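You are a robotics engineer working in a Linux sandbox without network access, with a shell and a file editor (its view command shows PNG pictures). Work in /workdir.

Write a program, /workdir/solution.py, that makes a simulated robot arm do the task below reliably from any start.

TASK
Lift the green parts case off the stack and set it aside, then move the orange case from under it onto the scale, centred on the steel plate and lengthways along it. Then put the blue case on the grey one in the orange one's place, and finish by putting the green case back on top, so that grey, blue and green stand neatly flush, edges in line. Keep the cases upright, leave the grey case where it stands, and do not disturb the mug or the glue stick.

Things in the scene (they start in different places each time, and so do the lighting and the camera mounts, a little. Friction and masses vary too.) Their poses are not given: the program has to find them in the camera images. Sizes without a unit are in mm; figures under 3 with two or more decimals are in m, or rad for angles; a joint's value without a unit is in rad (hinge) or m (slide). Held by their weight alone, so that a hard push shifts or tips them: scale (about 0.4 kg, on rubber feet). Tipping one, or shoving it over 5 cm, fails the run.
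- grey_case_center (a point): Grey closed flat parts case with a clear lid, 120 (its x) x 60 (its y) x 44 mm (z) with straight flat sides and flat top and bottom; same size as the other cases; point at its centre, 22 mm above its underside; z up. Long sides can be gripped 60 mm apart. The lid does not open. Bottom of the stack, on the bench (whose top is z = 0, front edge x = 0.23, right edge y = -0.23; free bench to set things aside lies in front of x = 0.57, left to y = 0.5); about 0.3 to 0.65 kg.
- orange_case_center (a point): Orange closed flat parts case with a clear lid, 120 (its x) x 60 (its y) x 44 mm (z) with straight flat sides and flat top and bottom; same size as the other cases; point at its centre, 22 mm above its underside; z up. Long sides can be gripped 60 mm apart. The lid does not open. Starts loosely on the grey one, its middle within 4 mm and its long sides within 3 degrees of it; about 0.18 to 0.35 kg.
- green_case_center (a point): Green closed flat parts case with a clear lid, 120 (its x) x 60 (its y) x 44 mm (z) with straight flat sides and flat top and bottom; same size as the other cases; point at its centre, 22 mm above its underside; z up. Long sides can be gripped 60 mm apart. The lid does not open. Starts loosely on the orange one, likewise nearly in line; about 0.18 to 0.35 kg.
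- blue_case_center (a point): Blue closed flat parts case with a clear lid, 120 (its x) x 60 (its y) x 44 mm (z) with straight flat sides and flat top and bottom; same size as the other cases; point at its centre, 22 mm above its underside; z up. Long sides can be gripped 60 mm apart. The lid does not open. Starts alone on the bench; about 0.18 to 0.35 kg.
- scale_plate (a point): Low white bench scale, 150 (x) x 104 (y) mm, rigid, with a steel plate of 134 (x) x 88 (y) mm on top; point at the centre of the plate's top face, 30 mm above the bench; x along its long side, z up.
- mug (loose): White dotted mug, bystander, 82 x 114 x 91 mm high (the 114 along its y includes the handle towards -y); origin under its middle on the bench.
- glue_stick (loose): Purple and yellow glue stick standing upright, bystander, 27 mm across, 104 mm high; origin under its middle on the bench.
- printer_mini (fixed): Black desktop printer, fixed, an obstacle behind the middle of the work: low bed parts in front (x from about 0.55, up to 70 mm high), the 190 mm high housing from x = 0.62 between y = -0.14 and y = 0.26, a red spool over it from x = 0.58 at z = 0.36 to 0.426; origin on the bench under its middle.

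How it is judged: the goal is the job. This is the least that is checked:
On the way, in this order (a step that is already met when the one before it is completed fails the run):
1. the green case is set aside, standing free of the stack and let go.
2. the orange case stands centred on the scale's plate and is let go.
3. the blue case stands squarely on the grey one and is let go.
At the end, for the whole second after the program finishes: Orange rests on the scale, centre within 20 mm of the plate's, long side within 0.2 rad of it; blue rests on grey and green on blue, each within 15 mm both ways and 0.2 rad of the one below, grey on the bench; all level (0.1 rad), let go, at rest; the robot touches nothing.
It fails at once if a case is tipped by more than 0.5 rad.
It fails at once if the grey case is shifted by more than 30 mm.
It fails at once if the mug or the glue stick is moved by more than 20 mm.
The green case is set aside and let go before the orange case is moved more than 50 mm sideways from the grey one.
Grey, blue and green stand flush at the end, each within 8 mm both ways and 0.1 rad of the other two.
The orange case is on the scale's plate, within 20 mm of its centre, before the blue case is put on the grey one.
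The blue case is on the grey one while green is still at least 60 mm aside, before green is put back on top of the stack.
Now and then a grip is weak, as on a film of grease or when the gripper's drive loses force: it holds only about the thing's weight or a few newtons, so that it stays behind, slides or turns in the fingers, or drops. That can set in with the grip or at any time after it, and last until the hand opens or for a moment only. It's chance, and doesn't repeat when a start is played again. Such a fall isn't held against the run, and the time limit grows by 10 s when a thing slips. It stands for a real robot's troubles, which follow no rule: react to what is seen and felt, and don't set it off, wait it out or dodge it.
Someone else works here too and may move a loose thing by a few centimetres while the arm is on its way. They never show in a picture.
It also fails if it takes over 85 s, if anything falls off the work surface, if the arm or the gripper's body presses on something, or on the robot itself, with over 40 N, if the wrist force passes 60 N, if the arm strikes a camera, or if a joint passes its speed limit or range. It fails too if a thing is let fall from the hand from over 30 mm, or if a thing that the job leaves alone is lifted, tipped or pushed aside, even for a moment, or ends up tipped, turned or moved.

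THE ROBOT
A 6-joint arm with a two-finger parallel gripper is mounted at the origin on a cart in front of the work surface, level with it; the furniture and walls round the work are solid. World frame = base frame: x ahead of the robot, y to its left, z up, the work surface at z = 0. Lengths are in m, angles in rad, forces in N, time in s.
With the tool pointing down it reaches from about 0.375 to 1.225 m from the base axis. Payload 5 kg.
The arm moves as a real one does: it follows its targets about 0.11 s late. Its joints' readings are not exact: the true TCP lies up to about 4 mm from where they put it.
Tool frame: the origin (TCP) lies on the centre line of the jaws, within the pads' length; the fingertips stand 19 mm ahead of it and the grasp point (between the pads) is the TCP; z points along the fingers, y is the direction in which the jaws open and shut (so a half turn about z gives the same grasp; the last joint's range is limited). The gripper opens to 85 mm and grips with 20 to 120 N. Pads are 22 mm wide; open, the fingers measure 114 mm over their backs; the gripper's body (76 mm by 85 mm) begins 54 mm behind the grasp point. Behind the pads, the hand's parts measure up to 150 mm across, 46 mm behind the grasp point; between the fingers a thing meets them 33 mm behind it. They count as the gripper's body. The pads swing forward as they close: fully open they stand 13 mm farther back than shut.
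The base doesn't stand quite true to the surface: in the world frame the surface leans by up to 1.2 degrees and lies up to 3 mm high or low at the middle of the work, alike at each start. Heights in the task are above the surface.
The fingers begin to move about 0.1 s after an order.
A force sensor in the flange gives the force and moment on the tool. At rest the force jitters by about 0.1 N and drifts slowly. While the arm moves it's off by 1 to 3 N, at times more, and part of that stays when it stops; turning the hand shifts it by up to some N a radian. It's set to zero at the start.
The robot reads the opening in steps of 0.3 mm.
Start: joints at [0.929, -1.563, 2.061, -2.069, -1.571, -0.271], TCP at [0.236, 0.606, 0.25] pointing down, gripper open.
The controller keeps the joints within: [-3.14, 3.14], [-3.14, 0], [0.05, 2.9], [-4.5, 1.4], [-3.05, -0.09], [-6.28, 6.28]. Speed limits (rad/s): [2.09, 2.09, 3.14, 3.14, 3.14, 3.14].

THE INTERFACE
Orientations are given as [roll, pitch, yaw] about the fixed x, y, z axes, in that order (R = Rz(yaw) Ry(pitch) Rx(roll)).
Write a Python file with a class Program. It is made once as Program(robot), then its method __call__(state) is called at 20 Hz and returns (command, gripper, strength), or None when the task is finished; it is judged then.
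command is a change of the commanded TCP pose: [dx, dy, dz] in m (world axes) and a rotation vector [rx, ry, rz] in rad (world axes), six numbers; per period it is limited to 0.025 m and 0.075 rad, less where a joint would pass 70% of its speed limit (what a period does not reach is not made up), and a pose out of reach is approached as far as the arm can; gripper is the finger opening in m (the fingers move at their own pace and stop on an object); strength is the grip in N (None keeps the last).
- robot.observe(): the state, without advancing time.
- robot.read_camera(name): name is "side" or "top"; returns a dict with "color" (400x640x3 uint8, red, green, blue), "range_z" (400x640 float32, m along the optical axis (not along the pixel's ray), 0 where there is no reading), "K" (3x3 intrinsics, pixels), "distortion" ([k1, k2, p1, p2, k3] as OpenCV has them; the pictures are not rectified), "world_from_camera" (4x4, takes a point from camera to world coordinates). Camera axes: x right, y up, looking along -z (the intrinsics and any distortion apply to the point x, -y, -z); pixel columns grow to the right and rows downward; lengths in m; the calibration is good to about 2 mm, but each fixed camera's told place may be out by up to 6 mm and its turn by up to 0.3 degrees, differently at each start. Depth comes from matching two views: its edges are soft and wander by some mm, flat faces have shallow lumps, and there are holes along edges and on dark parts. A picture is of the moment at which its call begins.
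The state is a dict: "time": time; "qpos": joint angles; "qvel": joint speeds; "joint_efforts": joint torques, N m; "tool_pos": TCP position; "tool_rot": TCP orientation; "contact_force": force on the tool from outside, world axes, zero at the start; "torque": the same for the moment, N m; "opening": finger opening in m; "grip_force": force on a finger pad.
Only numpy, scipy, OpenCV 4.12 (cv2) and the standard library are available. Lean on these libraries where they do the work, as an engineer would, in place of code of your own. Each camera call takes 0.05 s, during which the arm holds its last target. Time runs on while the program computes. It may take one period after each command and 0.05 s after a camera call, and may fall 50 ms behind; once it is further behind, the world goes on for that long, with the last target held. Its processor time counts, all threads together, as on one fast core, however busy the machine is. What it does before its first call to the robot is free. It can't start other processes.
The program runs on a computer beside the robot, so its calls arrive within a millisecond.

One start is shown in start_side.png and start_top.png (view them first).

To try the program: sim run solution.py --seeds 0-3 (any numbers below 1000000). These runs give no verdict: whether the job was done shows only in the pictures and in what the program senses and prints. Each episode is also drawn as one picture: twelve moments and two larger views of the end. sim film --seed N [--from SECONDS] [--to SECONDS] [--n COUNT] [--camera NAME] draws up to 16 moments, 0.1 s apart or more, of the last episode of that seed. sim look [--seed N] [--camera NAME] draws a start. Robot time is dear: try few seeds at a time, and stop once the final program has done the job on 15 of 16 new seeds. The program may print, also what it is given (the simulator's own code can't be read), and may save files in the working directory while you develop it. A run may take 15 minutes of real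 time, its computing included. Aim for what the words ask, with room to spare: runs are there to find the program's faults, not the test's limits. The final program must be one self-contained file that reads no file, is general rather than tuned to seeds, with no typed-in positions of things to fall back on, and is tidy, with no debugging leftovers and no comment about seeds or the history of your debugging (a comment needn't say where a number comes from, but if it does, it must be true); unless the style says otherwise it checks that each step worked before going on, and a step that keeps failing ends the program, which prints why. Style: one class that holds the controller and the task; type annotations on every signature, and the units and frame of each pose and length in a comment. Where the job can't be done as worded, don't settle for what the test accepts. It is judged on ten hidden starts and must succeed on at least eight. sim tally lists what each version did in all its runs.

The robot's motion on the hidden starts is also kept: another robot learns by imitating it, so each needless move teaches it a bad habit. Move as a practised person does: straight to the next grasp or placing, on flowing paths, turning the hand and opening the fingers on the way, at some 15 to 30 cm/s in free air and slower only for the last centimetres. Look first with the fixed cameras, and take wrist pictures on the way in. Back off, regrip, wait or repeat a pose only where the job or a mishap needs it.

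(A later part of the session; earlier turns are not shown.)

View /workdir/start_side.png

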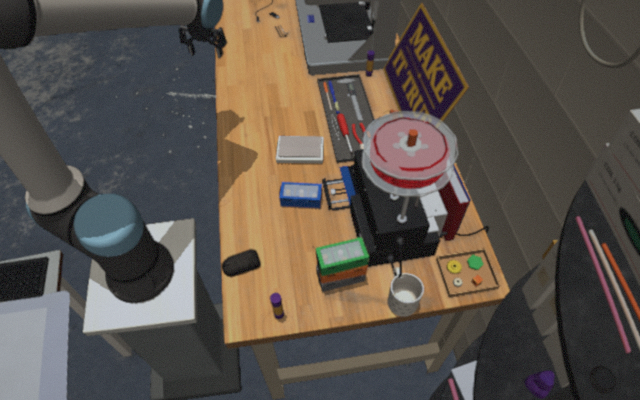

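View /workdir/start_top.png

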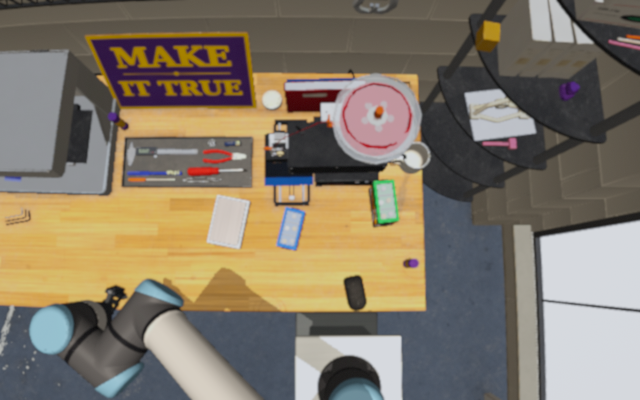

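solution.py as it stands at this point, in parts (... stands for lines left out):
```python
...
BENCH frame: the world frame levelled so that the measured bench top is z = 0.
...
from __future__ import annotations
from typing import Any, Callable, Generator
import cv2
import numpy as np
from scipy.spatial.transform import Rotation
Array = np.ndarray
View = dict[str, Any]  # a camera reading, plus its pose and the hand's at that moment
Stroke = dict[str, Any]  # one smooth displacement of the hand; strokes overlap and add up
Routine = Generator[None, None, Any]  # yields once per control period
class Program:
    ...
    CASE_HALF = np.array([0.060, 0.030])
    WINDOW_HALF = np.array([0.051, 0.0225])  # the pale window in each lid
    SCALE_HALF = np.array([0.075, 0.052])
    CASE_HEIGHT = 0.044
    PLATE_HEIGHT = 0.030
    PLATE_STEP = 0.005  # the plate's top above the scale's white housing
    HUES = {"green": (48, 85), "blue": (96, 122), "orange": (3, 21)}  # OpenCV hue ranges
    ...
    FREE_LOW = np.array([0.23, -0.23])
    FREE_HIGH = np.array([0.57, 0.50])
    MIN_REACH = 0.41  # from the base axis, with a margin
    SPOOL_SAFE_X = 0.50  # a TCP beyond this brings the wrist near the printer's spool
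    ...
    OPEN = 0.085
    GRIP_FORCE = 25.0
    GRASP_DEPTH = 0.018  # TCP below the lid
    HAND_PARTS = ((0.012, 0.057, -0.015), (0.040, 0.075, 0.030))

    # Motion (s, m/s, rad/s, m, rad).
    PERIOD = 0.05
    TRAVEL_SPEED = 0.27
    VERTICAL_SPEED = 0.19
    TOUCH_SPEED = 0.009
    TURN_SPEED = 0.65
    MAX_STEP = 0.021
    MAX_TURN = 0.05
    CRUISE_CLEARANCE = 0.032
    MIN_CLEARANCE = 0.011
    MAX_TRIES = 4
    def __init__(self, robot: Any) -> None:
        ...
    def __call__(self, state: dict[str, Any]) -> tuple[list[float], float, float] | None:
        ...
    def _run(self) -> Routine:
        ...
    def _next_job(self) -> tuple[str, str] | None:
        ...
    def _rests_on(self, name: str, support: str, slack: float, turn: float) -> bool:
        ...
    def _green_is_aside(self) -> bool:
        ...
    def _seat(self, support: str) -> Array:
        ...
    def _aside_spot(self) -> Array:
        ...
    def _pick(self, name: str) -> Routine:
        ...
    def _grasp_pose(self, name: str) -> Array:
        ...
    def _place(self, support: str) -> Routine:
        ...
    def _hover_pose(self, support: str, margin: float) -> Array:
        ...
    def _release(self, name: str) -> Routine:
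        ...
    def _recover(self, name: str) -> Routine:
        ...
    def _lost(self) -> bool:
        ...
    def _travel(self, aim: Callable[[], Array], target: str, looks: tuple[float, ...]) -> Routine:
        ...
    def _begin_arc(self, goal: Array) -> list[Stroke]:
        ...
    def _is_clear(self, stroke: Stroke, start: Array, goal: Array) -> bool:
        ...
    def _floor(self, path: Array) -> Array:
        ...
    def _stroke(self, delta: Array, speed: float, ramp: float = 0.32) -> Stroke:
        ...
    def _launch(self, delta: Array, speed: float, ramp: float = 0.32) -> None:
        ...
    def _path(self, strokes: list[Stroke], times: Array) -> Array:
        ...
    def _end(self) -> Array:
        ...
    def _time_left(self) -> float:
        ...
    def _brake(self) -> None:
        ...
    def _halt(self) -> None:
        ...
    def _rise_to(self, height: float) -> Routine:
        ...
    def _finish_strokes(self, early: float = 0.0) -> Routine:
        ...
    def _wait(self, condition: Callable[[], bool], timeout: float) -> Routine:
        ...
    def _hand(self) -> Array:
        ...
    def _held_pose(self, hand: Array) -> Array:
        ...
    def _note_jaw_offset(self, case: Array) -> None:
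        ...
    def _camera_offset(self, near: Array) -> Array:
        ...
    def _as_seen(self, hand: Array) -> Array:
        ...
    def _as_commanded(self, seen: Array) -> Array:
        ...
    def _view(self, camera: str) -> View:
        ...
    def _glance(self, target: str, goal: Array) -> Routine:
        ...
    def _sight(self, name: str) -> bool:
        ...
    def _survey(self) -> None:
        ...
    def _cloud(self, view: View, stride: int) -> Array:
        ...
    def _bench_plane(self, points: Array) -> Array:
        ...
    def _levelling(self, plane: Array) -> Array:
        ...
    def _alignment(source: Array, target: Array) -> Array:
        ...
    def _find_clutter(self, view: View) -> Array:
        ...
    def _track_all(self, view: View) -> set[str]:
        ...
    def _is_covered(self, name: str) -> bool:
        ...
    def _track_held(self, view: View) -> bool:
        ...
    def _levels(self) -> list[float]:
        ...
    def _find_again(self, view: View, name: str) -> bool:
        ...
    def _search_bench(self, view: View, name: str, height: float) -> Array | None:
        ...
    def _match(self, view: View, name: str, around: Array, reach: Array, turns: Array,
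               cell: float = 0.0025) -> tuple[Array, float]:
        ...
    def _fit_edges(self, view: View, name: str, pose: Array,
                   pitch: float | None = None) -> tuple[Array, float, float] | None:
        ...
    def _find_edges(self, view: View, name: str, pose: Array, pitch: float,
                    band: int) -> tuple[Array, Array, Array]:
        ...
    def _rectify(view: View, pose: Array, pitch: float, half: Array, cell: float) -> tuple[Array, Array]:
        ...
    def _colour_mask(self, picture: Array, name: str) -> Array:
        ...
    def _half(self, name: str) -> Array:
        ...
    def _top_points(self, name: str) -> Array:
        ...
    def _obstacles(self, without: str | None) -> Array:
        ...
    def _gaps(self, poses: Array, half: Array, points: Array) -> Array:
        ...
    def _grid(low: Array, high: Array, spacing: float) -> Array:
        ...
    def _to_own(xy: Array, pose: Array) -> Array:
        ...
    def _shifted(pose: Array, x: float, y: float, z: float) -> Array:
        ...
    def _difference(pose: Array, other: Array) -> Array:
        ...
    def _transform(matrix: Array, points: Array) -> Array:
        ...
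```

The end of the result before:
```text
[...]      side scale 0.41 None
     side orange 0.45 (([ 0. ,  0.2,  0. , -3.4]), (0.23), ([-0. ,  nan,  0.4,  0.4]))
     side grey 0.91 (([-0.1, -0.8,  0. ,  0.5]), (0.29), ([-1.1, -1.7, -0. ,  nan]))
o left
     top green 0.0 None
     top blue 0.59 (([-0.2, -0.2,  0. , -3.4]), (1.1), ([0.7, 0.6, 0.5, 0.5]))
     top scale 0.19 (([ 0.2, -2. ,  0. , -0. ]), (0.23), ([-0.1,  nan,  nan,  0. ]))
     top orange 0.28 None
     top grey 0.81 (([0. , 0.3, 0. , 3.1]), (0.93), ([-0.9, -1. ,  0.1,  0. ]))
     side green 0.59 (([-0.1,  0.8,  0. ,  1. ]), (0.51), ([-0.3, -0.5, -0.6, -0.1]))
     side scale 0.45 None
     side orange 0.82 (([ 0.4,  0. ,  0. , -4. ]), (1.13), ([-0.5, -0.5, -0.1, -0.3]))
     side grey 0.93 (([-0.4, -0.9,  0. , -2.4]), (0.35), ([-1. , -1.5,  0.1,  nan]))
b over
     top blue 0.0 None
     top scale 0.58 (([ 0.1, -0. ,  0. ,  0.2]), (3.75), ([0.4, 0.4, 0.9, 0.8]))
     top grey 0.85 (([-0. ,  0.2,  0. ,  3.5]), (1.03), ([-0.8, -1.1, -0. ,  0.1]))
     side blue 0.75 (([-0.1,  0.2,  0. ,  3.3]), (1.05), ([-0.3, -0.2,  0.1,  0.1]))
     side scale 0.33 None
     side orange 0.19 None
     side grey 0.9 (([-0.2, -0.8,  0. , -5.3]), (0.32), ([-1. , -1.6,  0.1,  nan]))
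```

```bash
cd /workdir; cat > devtail.py <<'E'

import pickle as _pk, os as _os
np.set_printoptions(precision=4,suppress=True,linewidth=200)
_Base=Program
class Program(_Base):
    def __init__(s,r):
        super().__init__(r); s.L=[]; s.F=[]; s.weak=False
    def P(s,*a): print(f"{s.state['time']:.2f}",*a)
    def __call__(s,st):
        out=super().__call__(st); s.L.append((st,s.sent.copy(),s.held,s.opening))
        w=bool(s.held and st['grip_force']<15)
        if w!=s.weak: s.P('WEAK' if w else 'weak over',round(st['grip_force'],1),round(st['opening'],4)); s.weak=w
        if out is None:
            tag=int(abs(s.F[0][2]['world_from_camera'][0,3])*1e9)%100000
            _os.makedirs(f'/workdir/data/r{tag}',exist_ok=True); _pk.dump((s.L,s.poses),open(f'/workdir/data/r{tag}/log.pkl','wb'))
            for i in range(0,len(s.F),25): _pk.dump(s.F[i:i+25],open(f'/workdir/data/r{tag}/f{i//25}.pkl','wb'))
            e=lambda a,b:(np.r_[s._to_own(s.poses[a][:2],s.poses[b]),s._difference(s.poses[a],s.poses[b])[3]]*1e3).round(1)
            s.P('END tag',tag,'pics',len(s.F),'o/s',e('orange','scale'),'b/g',e('blue','grey'),'g/b',e('green','blue'),'g/g',e('green','grey'))
        return out
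    def _view(s,c):
        v=super()._view(c); s.F.append((s.state['time'],c,v,dict(s.poses),s.held,s.hold.copy())); return v
    def _track_all(s,v):
        o=dict(s.poses); r=super()._track_all(v)
        for n in r:
            d=s._difference(s.poses[n],o[n])
            if np.linalg.norm(d[:2])>.007 or abs(d[3])>.1: s.P('MOVED',n,d)
        return r
    def _track_held(s,v):
        r=super()._track_held(v)
        if r and s.hold[1]!=s.grasp_depth: s.P('SLID',s.hold,round(s.grasp_depth,4))
        return r
    def _pick(s,n):
        r=yield from super()._pick(n); s.P('pick',n,r,s.poses[n],s.hold,'jaw',s.jaw_sightings and round(s.jaw_sightings[-1][4]*1e3,1),len(s.jaw_sightings)); return r
    def _place(s,n):
        r=yield from super()._place(n); s.P('place',n,r,'dz',round((s._hand()[2]+s.grasp_depth-s._seat(n)[2])*1e3,1),'fz',s.state['contact_force'][2].round(1)); return r
    def _recover(s,n):
        s.P('RECOVER',n,s.sent); yield from super()._recover(n); s.P('found',s.poses[n])
E
cat solution.py devtail.py > dev.py; sim run dev.py --seeds 0-2
```

```text
seed 0: ran (24.02 s, 0.07 s of it while the program computed)
  peaks (forces smoothed over 0.04 s; joint_speed as a share of its limit): {'wrist_N': 26.69, 'joint_speed': 0.41}
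  printed:
    3.87 pick green True [ 0.5038 -0.0918  0.132  -0.307 ] [0.0001 0.0179 0.    ] jaw -2.2 1
    6.62 place bench True dz -0.5 fz 24.1
    9.42 pick orange True [ 0.5022 -0.0898  0.088  -0.2693] [-0.0001  0.018   0.    ] jaw -2.1 2
    12.47 place scale True dz -0.0 fz 12.1
    14.77 pick blue True [0.4764 0.1237 0.044  0.2885] [-0.0008  0.018   0.    ] jaw -2.3 3
    16.72 place grey True dz 0.4 fz 10.1
    19.42 pick green True [ 0.3434  0.2316  0.044  -0.3102] [-0.0013  0.018   0.    ] jaw -0.5 4
    21.82 place blue True dz 0.7 fz 10.3
    Done: orange is on the scale; grey, blue and green stand flush.
    22.72 END tag 53724 pics 38 o/s [  0.8   0.8 -11.3] b/g [-0.4  0.3  3.1] g/b [ 0.3 -0.2  2.8] g/g [-0.1  0.1  5.9]
seed 1: ran (20.97 s, 0.07 s of it while the program computed)
  peaks (forces smoothed over 0.04 s; joint_speed as a share of its limit): {'wrist_N': 21.91, 'joint_speed': 0.32}
  printed:
    3.02 pick green True [0.4746 0.1453 0.132  0.3183] [0.    0.018 0.   ] jaw -0.2 1
    5.08 place bench True dz -0.7 fz 18.6
    7.12 pick orange True [0.475  0.147  0.088  0.2704] [0.0002 0.018  0.    ] jaw -0.4 2
    9.32 place scale True dz 0.9 fz 12.6
    12.78 pick blue True [0.5098 0.4085 0.044  0.0417] [0.0003 0.018  0.    ] jaw -0.7 3
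    13.68 SLID [-0.0002  0.0153 -0.0158] 0.018
    13.93 SLID [-0.0008  0.0153 -0.0134] 0.018
    14.07 SLID [-0.001   0.0149 -0.0006] 0.018
    14.97 place grey True dz 2.5 fz 13.9
    16.98 pick green True [0.3426 0.254  0.044  0.2997] [0.0003 0.018  0.    ] jaw -0.4 4
    18.77 place blue True dz 0.8 fz 13.6
    Done: orange is on the scale; grey, blue and green stand flush.
    19.68 END tag 16562 pics 39 o/s [ 0.3 -0.8  0.8] b/g [ 0.2 -0.5  4. ] g/b [ 0.1 -0.1  0.3] g/g [ 0.3 -0.5  4.3]
seed 2: ran (21.97 s, 0.07 s of it while the program computed)
  peaks (forces smoothed over 0.04 s; joint_speed as a share of its limit): {'wrist_N': 24.69, 'joint_speed': 0.32}; upsets: ['scale was moved 19 mm at 8.7 s']
  printed:
    3.42 pick green True [ 0.4743  0.154   0.132  -0.3072] [0.0001 0.0179 0.    ] jaw 1.2 1
    5.62 place bench True dz -0.5 fz 21.0
    7.92 pick orange True [ 0.4766  0.1547  0.088  -0.2931] [0.0002 0.018  0.    ] jaw 1.9 2
    8.93 MOVED scale [ 0.0164 -0.0089  0.      0.001 ]
    10.22 place scale True dz 1.2 fz 12.2
    13.53 pick blue True [0.5033 0.4041 0.044  0.3058] [-0.0023  0.0179  0.    ] jaw -2.1 3
    15.62 place grey True dz 1.0 fz 4.8
    17.82 pick green True [ 0.3304  0.3195  0.044  -0.3141] [-0.002  0.018  0.   ] jaw 2.3 4
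    19.77 place blue True dz 0.7 fz 7.2
    Done: orange is on the scale; grey, blue and green stand flush.
    20.68 END tag 75574 pics 39 o/s [0.9 0.2 7.6] b/g [-0.3  0.1  7.4] g/b [ 1.  -0.2 -4. ] g/g [ 0.8 -0.1  3.4]
seed 0 drawn, picture: /workdir/pics/film_11_0.png
seed 1 drawn, picture: /workdir/pics/film_11_1.png
seed 2 drawn, picture: /workdir/pics/film_11_2.png
3 run
```

View /workdir/pics/film_11_2.png

```bash
cd /workdir; cat > plot.py <<'E'
import sys,pickle,numpy as np,cv2
ims=[]
for tag in sys.argv[1:]:
    L,_=pickle.load(open(f'data/r{tag}/log.pkl','rb')); t=np.array([l[0]['time'] for l in L]); p=np.array([l[0]['tool_pos'] for l in L]); f=np.array([l[0]['contact_force'][2] for l in L]); o=np.array([l[0]['opening'] for l in L])
    im=np.full((400,1900,3),255,'u1'); pl=lambda x,y,c:cv2.polylines(im,[np.c_[x,y].astype('i4')],False,c,1,cv2.LINE_AA)
    pl((p[:,1]+.2)*850,390-p[:,2]*850,(0,0,0)); pl((p[:,1]+.2)*850,170-(p[:,0]-.23)*500,(0,140,0))
    v=np.linalg.norm(np.diff(p,axis=0),axis=1)/np.diff(t); X=720+t/t[-1]*1170
    for k in(0,.15,.3): pl(X[[0,-1]],[350-k*1000]*2,(200,200,200))
    pl(X[1:],350-v*1000,(255,0,0)); pl(X,350-f*4,(0,0,255)); pl(X,100-o*1000,(0,140,0)); ims.append(im)
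cv2.imwrite('pics/p.png',np.vstack(ims))
E
python3 plot.py 53724 16562 75574
```

View /workdir/pics/p.png

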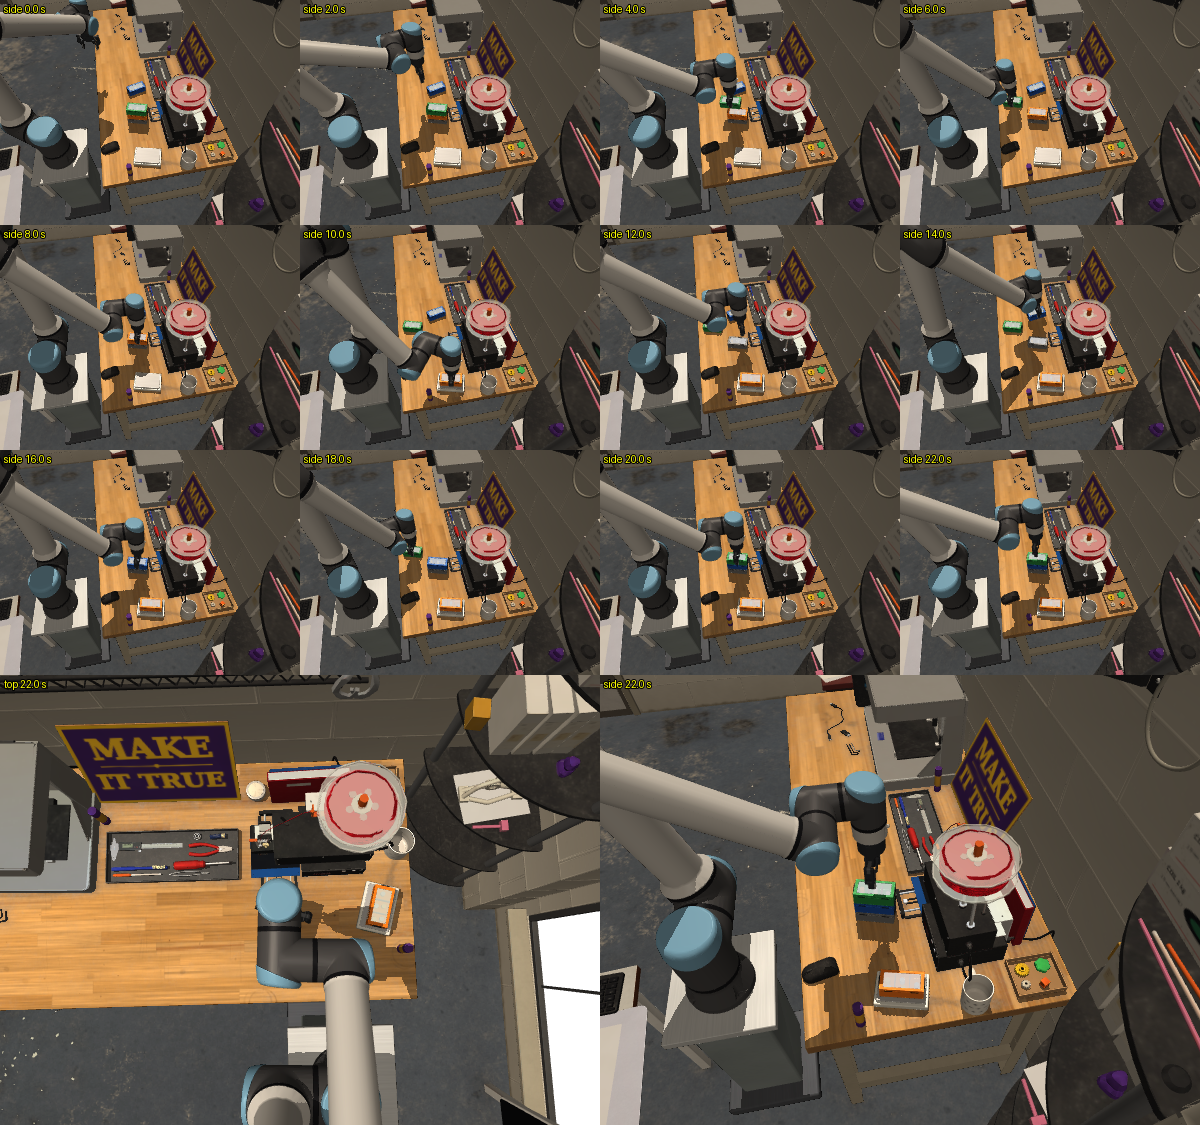

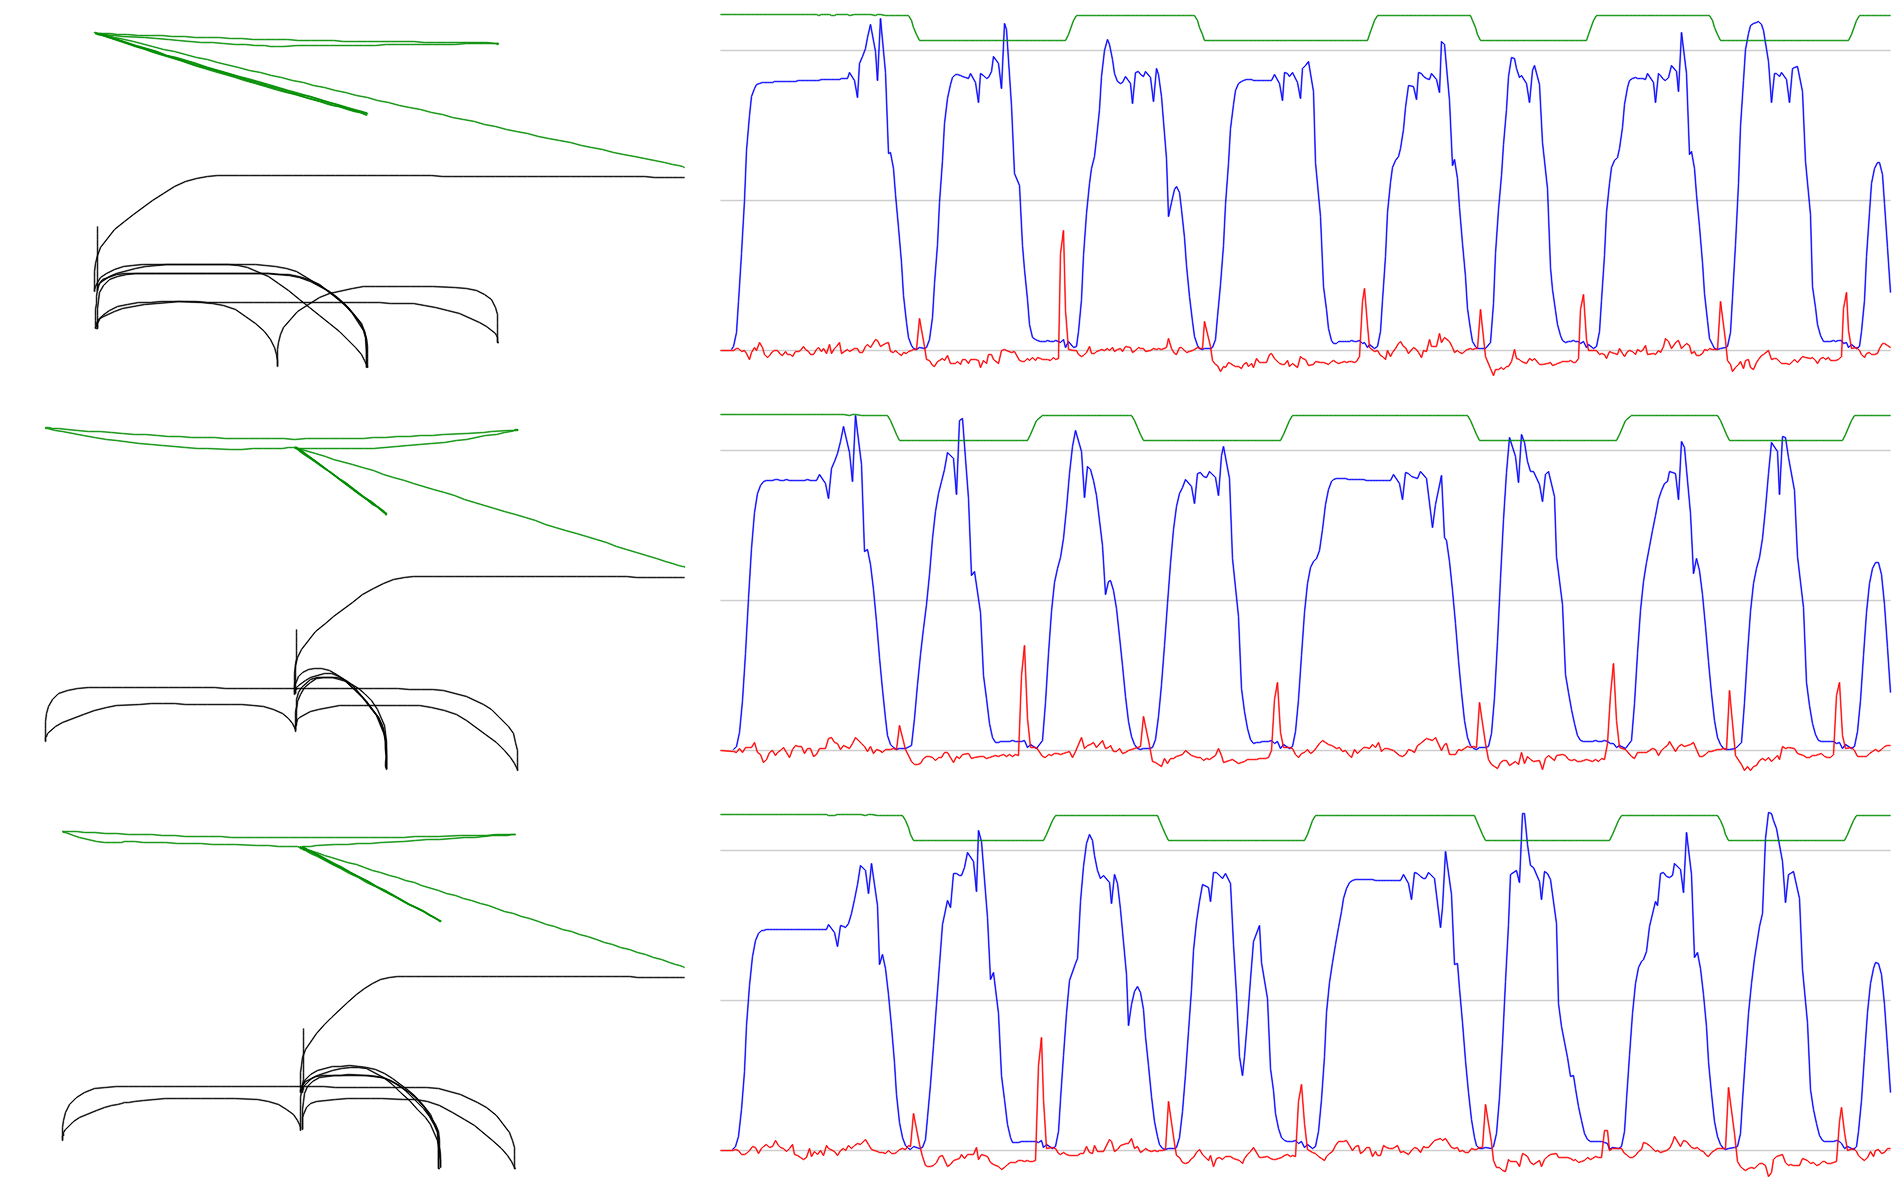

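```bash
cd /workdir; sed -i 's/TRAVEL_SPEED = 0.27/TRAVEL_SPEED = 0.245/; s/VERTICAL_SPEED = 0.19/VERTICAL_SPEED = 0.17/' solution.py; cat solution.py devtail.py > dev.py; sim run dev.py --seeds 3-8
```

```text
seed 3: ran (21.92 s, 0.07 s of it while the program computed)
  peaks (forces smoothed over 0.04 s; joint_speed as a share of its limit): {'wrist_N': 20.38, 'joint_speed': 0.3}; upsets: ['scale was moved 25 mm at 3.0 s']
  printed:
    3.23 MOVED scale [-0.0131  0.0214  0.     -0.0035]
    3.23 pick green True [ 0.4707  0.1402  0.132  -0.0124] [0.0003 0.0179 0.    ] jaw -5.0 1
    5.33 place bench True dz 0.3 fz 8.8
    7.58 pick orange True [0.4698 0.1437 0.088  0.0366] [-0.0004  0.018   0.    ] jaw -5.3 2
    9.88 place scale True dz -0.1 fz 3.0
    13.28 pick blue True [0.4871 0.3671 0.044  0.0052] [0.0002 0.0179 0.    ] jaw -5.2 3
    15.38 place grey True dz -0.8 fz 15.9
    17.57 pick green True [ 0.3304  0.2907  0.044  -0.0216] [-0.0003  0.018   0.    ] jaw -4.9 4
    19.68 place blue True dz -0.1 fz 10.9
    Done: orange is on the scale; grey, blue and green stand flush.
    20.62 END tag 10510 pics 38 o/s [-0.5 -1.1  2.4] b/g [ 0.1 -0.7  1.4] g/b [0.2 0.1 5.2] g/g [ 0.3 -0.6  6.6]
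seed 4: ran (22.02 s, 0.12 s of it while the program computed)
  peaks (forces smoothed over 0.04 s; joint_speed as a share of its limit): {'wrist_N': 30.66, 'joint_speed': 0.3}
  printed:
    3.27 MOVED green [-0.0022 -0.0074  0.     -0.0039]
    3.27 pick green True [ 0.5234  0.3625  0.132  -0.178 ] [-0.0011  0.0178  0.    ] jaw -7.8 1
    5.47 place bench True dz -0.3 fz 25.7
    7.97 pick orange True [ 0.5251  0.37    0.088  -0.1535] [-0.0009  0.018   0.    ] jaw -6.9 2
    11.03 place scale True dz 0.9 fz 15.2
    13.28 pick blue True [0.4617 0.1278 0.044  0.0949] [0.0012 0.0179 0.    ] jaw -5.1 3
    15.43 place grey True dz 0.1 fz 11.6
    17.68 pick green True [ 0.331   0.2809  0.044  -0.1786] [-0.0013  0.018   0.    ] jaw -5.6 4
    19.73 place blue True dz 0.7 fz 4.0
    Done: orange is on the scale; grey, blue and green stand flush.
    20.68 END tag 96397 pics 41 o/s [0.6 0.  2.7] b/g [ 0.7 -0.1 -4.9] g/b [ -0.6   0.  -11.8] g/g [  0.1  -0.1 -16.7]
seed 5: ran (21.13 s, 0.08 s of it while the program computed)
  peaks (forces smoothed over 0.04 s; joint_speed as a share of its limit): {'wrist_N': 25.7, 'joint_speed': 0.32}
  printed:
    3.13 pick green True [ 0.4651  0.1617  0.132  -0.048 ] [0.0002 0.0179 0.    ] jaw -3.7 1
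    5.08 place bench True dz 0.2 fz 21.8
    7.13 pick orange True [ 0.4657  0.1631  0.088  -0.1004] [0.0002 0.018  0.    ] jaw -3.4 2
    9.33 place scale True dz 1.2 fz 4.9
    12.78 pick blue True [0.4904 0.3724 0.044  0.0062] [-0.0007  0.0179  0.    ] jaw -4.2 3
    14.78 place grey True dz 0.4 fz 12.6
    16.78 pick green True [ 0.4276  0.0159  0.044  -0.0521] [0.0001 0.018  0.    ] jaw -3.0 4
    17.83 SLID [ 0.0003  0.0151 -0.0081] 0.018
    17.98 SLID [ 0.0004  0.0153 -0.0132] 0.018
    18.93 place blue True dz 2.2 fz 11.4
    Done: orange is on the scale; grey, blue and green stand flush.
    19.83 END tag 6015 pics 39 o/s [0.1 0.3 1.3] b/g [ 0.4 -0.4 -2.5] g/b [ 0.1  0.3 13.8] g/g [ 0.4 -0.1 11.3]
seed 6: ran (22.82 s, 0.12 s of it while the program computed)
  peaks (forces smoothed over 0.04 s; joint_speed as a share of its limit): {'wrist_N': 38.58, 'joint_speed': 0.38}
  printed:
    4.22 pick green True [ 0.5449 -0.0898  0.132   0.2747] [0.0001 0.018  0.    ] jaw -2.3 1
    6.33 place bench True dz -0.0 fz 33.1
    8.47 pick orange True [ 0.5438 -0.0902  0.088   0.3074] [0.0001 0.018  0.    ] jaw -2.0 2
    11.62 place scale True dz 1.3 fz 9.5
    14.12 pick blue True [ 0.4788  0.1406  0.044  -0.3002] [-0.0012  0.018   0.    ] jaw -0.3 3
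    15.18 SLID [-0.0024  0.0157 -0.0202] 0.018
    15.43 SLID [-0.0022  0.0153 -0.011 ] 0.018
    15.57 SLID [-0.002   0.0151 -0.0169] 0.018
    16.57 place grey True dz 2.2 fz 7.4
    18.62 pick green True [0.4162 0.0139 0.044  0.2892] [-0.0006  0.018   0.    ] jaw -2.5 4
    20.52 place blue True dz 0.1 fz 14.0
    Done: orange is on the scale; grey, blue and green stand flush.
    21.48 END tag 88936 pics 38 o/s [0.4 2.5 0.1] b/g [-0.2 -0.5  5.4] g/b [0.3 0.3 7.5] g/g [ 0.1 -0.3 12.9]
seed 7: ran (21.67 s, 0.07 s of it while the program computed)
  peaks (forces smoothed over 0.04 s; joint_speed as a share of its limit): {'wrist_N': 22.49, 'joint_speed': 0.29}
  printed:
    3.17 pick green True [ 0.4815  0.1615  0.132  -0.0812] [-0.     0.018  0.   ] jaw -0.3 1
    5.22 place bench True dz 0.7 fz 13.8
    7.53 pick orange True [ 0.4837  0.1608  0.088  -0.0882] [0.0001 0.018  0.    ] jaw -0.4 2
    9.62 place scale True dz 0.5 fz 6.6
    13.03 pick blue True [0.5047 0.387  0.044  0.2976] [-0.0002  0.0179  0.    ] jaw -0.4 2
    15.03 place grey True dz 0.2 fz 17.3
    17.27 pick green True [ 0.3301  0.3064  0.044  -0.0621] [-0.0005  0.018   0.    ] jaw 1.1 3
    18.43 SLID [-0.0003  0.0149 -0.0024] 0.018
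    18.57 SLID [-0.0006  0.0149 -0.0053] 0.018
    19.48 place blue True dz 3.1 fz 4.4
    Done: orange is on the scale; grey, blue and green stand flush.
    20.38 END tag 26559 pics 39 o/s [ 0.1 -1.1  5.9] b/g [ 0.1 -0.3 -4.7] g/b [ 0.  -0.1  8.4] g/g [ 0.1 -0.4  3.7]
seed 8: ran (31.17 s, 0.07 s of it while the program computed)
  peaks (forces smoothed over 0.04 s; joint_speed as a share of its limit): {'wrist_N': 22.85, 'joint_speed': 0.34}; upsets: ['scale was moved 16 mm at 12.2 s']
  printed:
    4.22 MOVED green [ 0.0005 -0.0078  0.      0.0042]
    4.22 pick green True [ 0.4808 -0.1284  0.132   0.0332] [0.0002 0.0179 0.    ] jaw -7.9 1
    6.02 SLID [ 0.0025  0.014  -0.0137] 0.0179
    6.17 SLID [ 0.0026  0.0142 -0.0111] 0.0179
    7.47 place bench True dz 0.2 fz 8.1
    10.42 pick orange True [ 0.4818 -0.1205  0.088   0.0331] [-0.     0.018  0.   ] jaw -8.0 2
    12.02 MOVED grey [-0.0077  0.0066  0.     -0.0063]
    12.42 MOVED scale [ 0.0067  0.0135  0.     -0.0091]
    12.97 MOVED grey [ 0.0017 -0.0095  0.      0.0087]
    12.97 SLID [ 0.0021  0.0147 -0.0072] 0.018
    13.12 MOVED grey [ 0.0078  0.0001  0.     -0.0018]
    13.12 SLID [ 0.0023  0.0149 -0.0097] 0.018
    14.27 place scale True dz 1.5 fz 10.3
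    16.07 MOVED grey [-0.0077 -0.0002  0.     -0.0037]
    16.82 MOVED grey [0.0079 0.0003 0.     0.0071]
    16.82 pick blue True [0.4712 0.122  0.044  0.1669] [-0.001  0.018  0.   ] jaw -8.3 3
    17.27 MOVED scale [-0.0252  0.0563  0.     -0.594 ]
    19.07 place grey True dz -0.2 fz 15.3
    21.07 MOVED scale [ 0.0185 -0.0575  0.      0.6064]
    22.67 pick orange True [ 0.5315  0.3942  0.074  -0.086 ] [0.0002 0.018  0.    ] jaw -7.0 4
    24.02 place scale True dz 0.0 fz 12.3
    26.42 pick green True [0.3425 0.2256 0.044  0.0384] [0.0001 0.0179 0.    ] jaw -8.1 5
    28.97 place blue True dz 2.5 fz 7.0
    Done: orange is on the scale; grey, blue and green stand flush.
    29.87 END tag 53083 pics 46 o/s [ 0.9  0.4 -3.8] b/g [ 0.4 -0.4  1.3] g/b [ 0.3 -0.1  1.7] g/g [ 0.6 -0.5  3. ]
seed 3 drawn, picture: /workdir/pics/film_17_3.png
seed 4 drawn, picture: /workdir/pics/film_17_4.png
seed 5 drawn, picture: /workdir/pics/film_17_5.png
seed 6 drawn, picture: /workdir/pics/film_17_6.png
seed 7 drawn, picture: /workdir/pics/film_17_7.png
seed 8 drawn, picture: /workdir/pics/film_17_8.png
6 run
```

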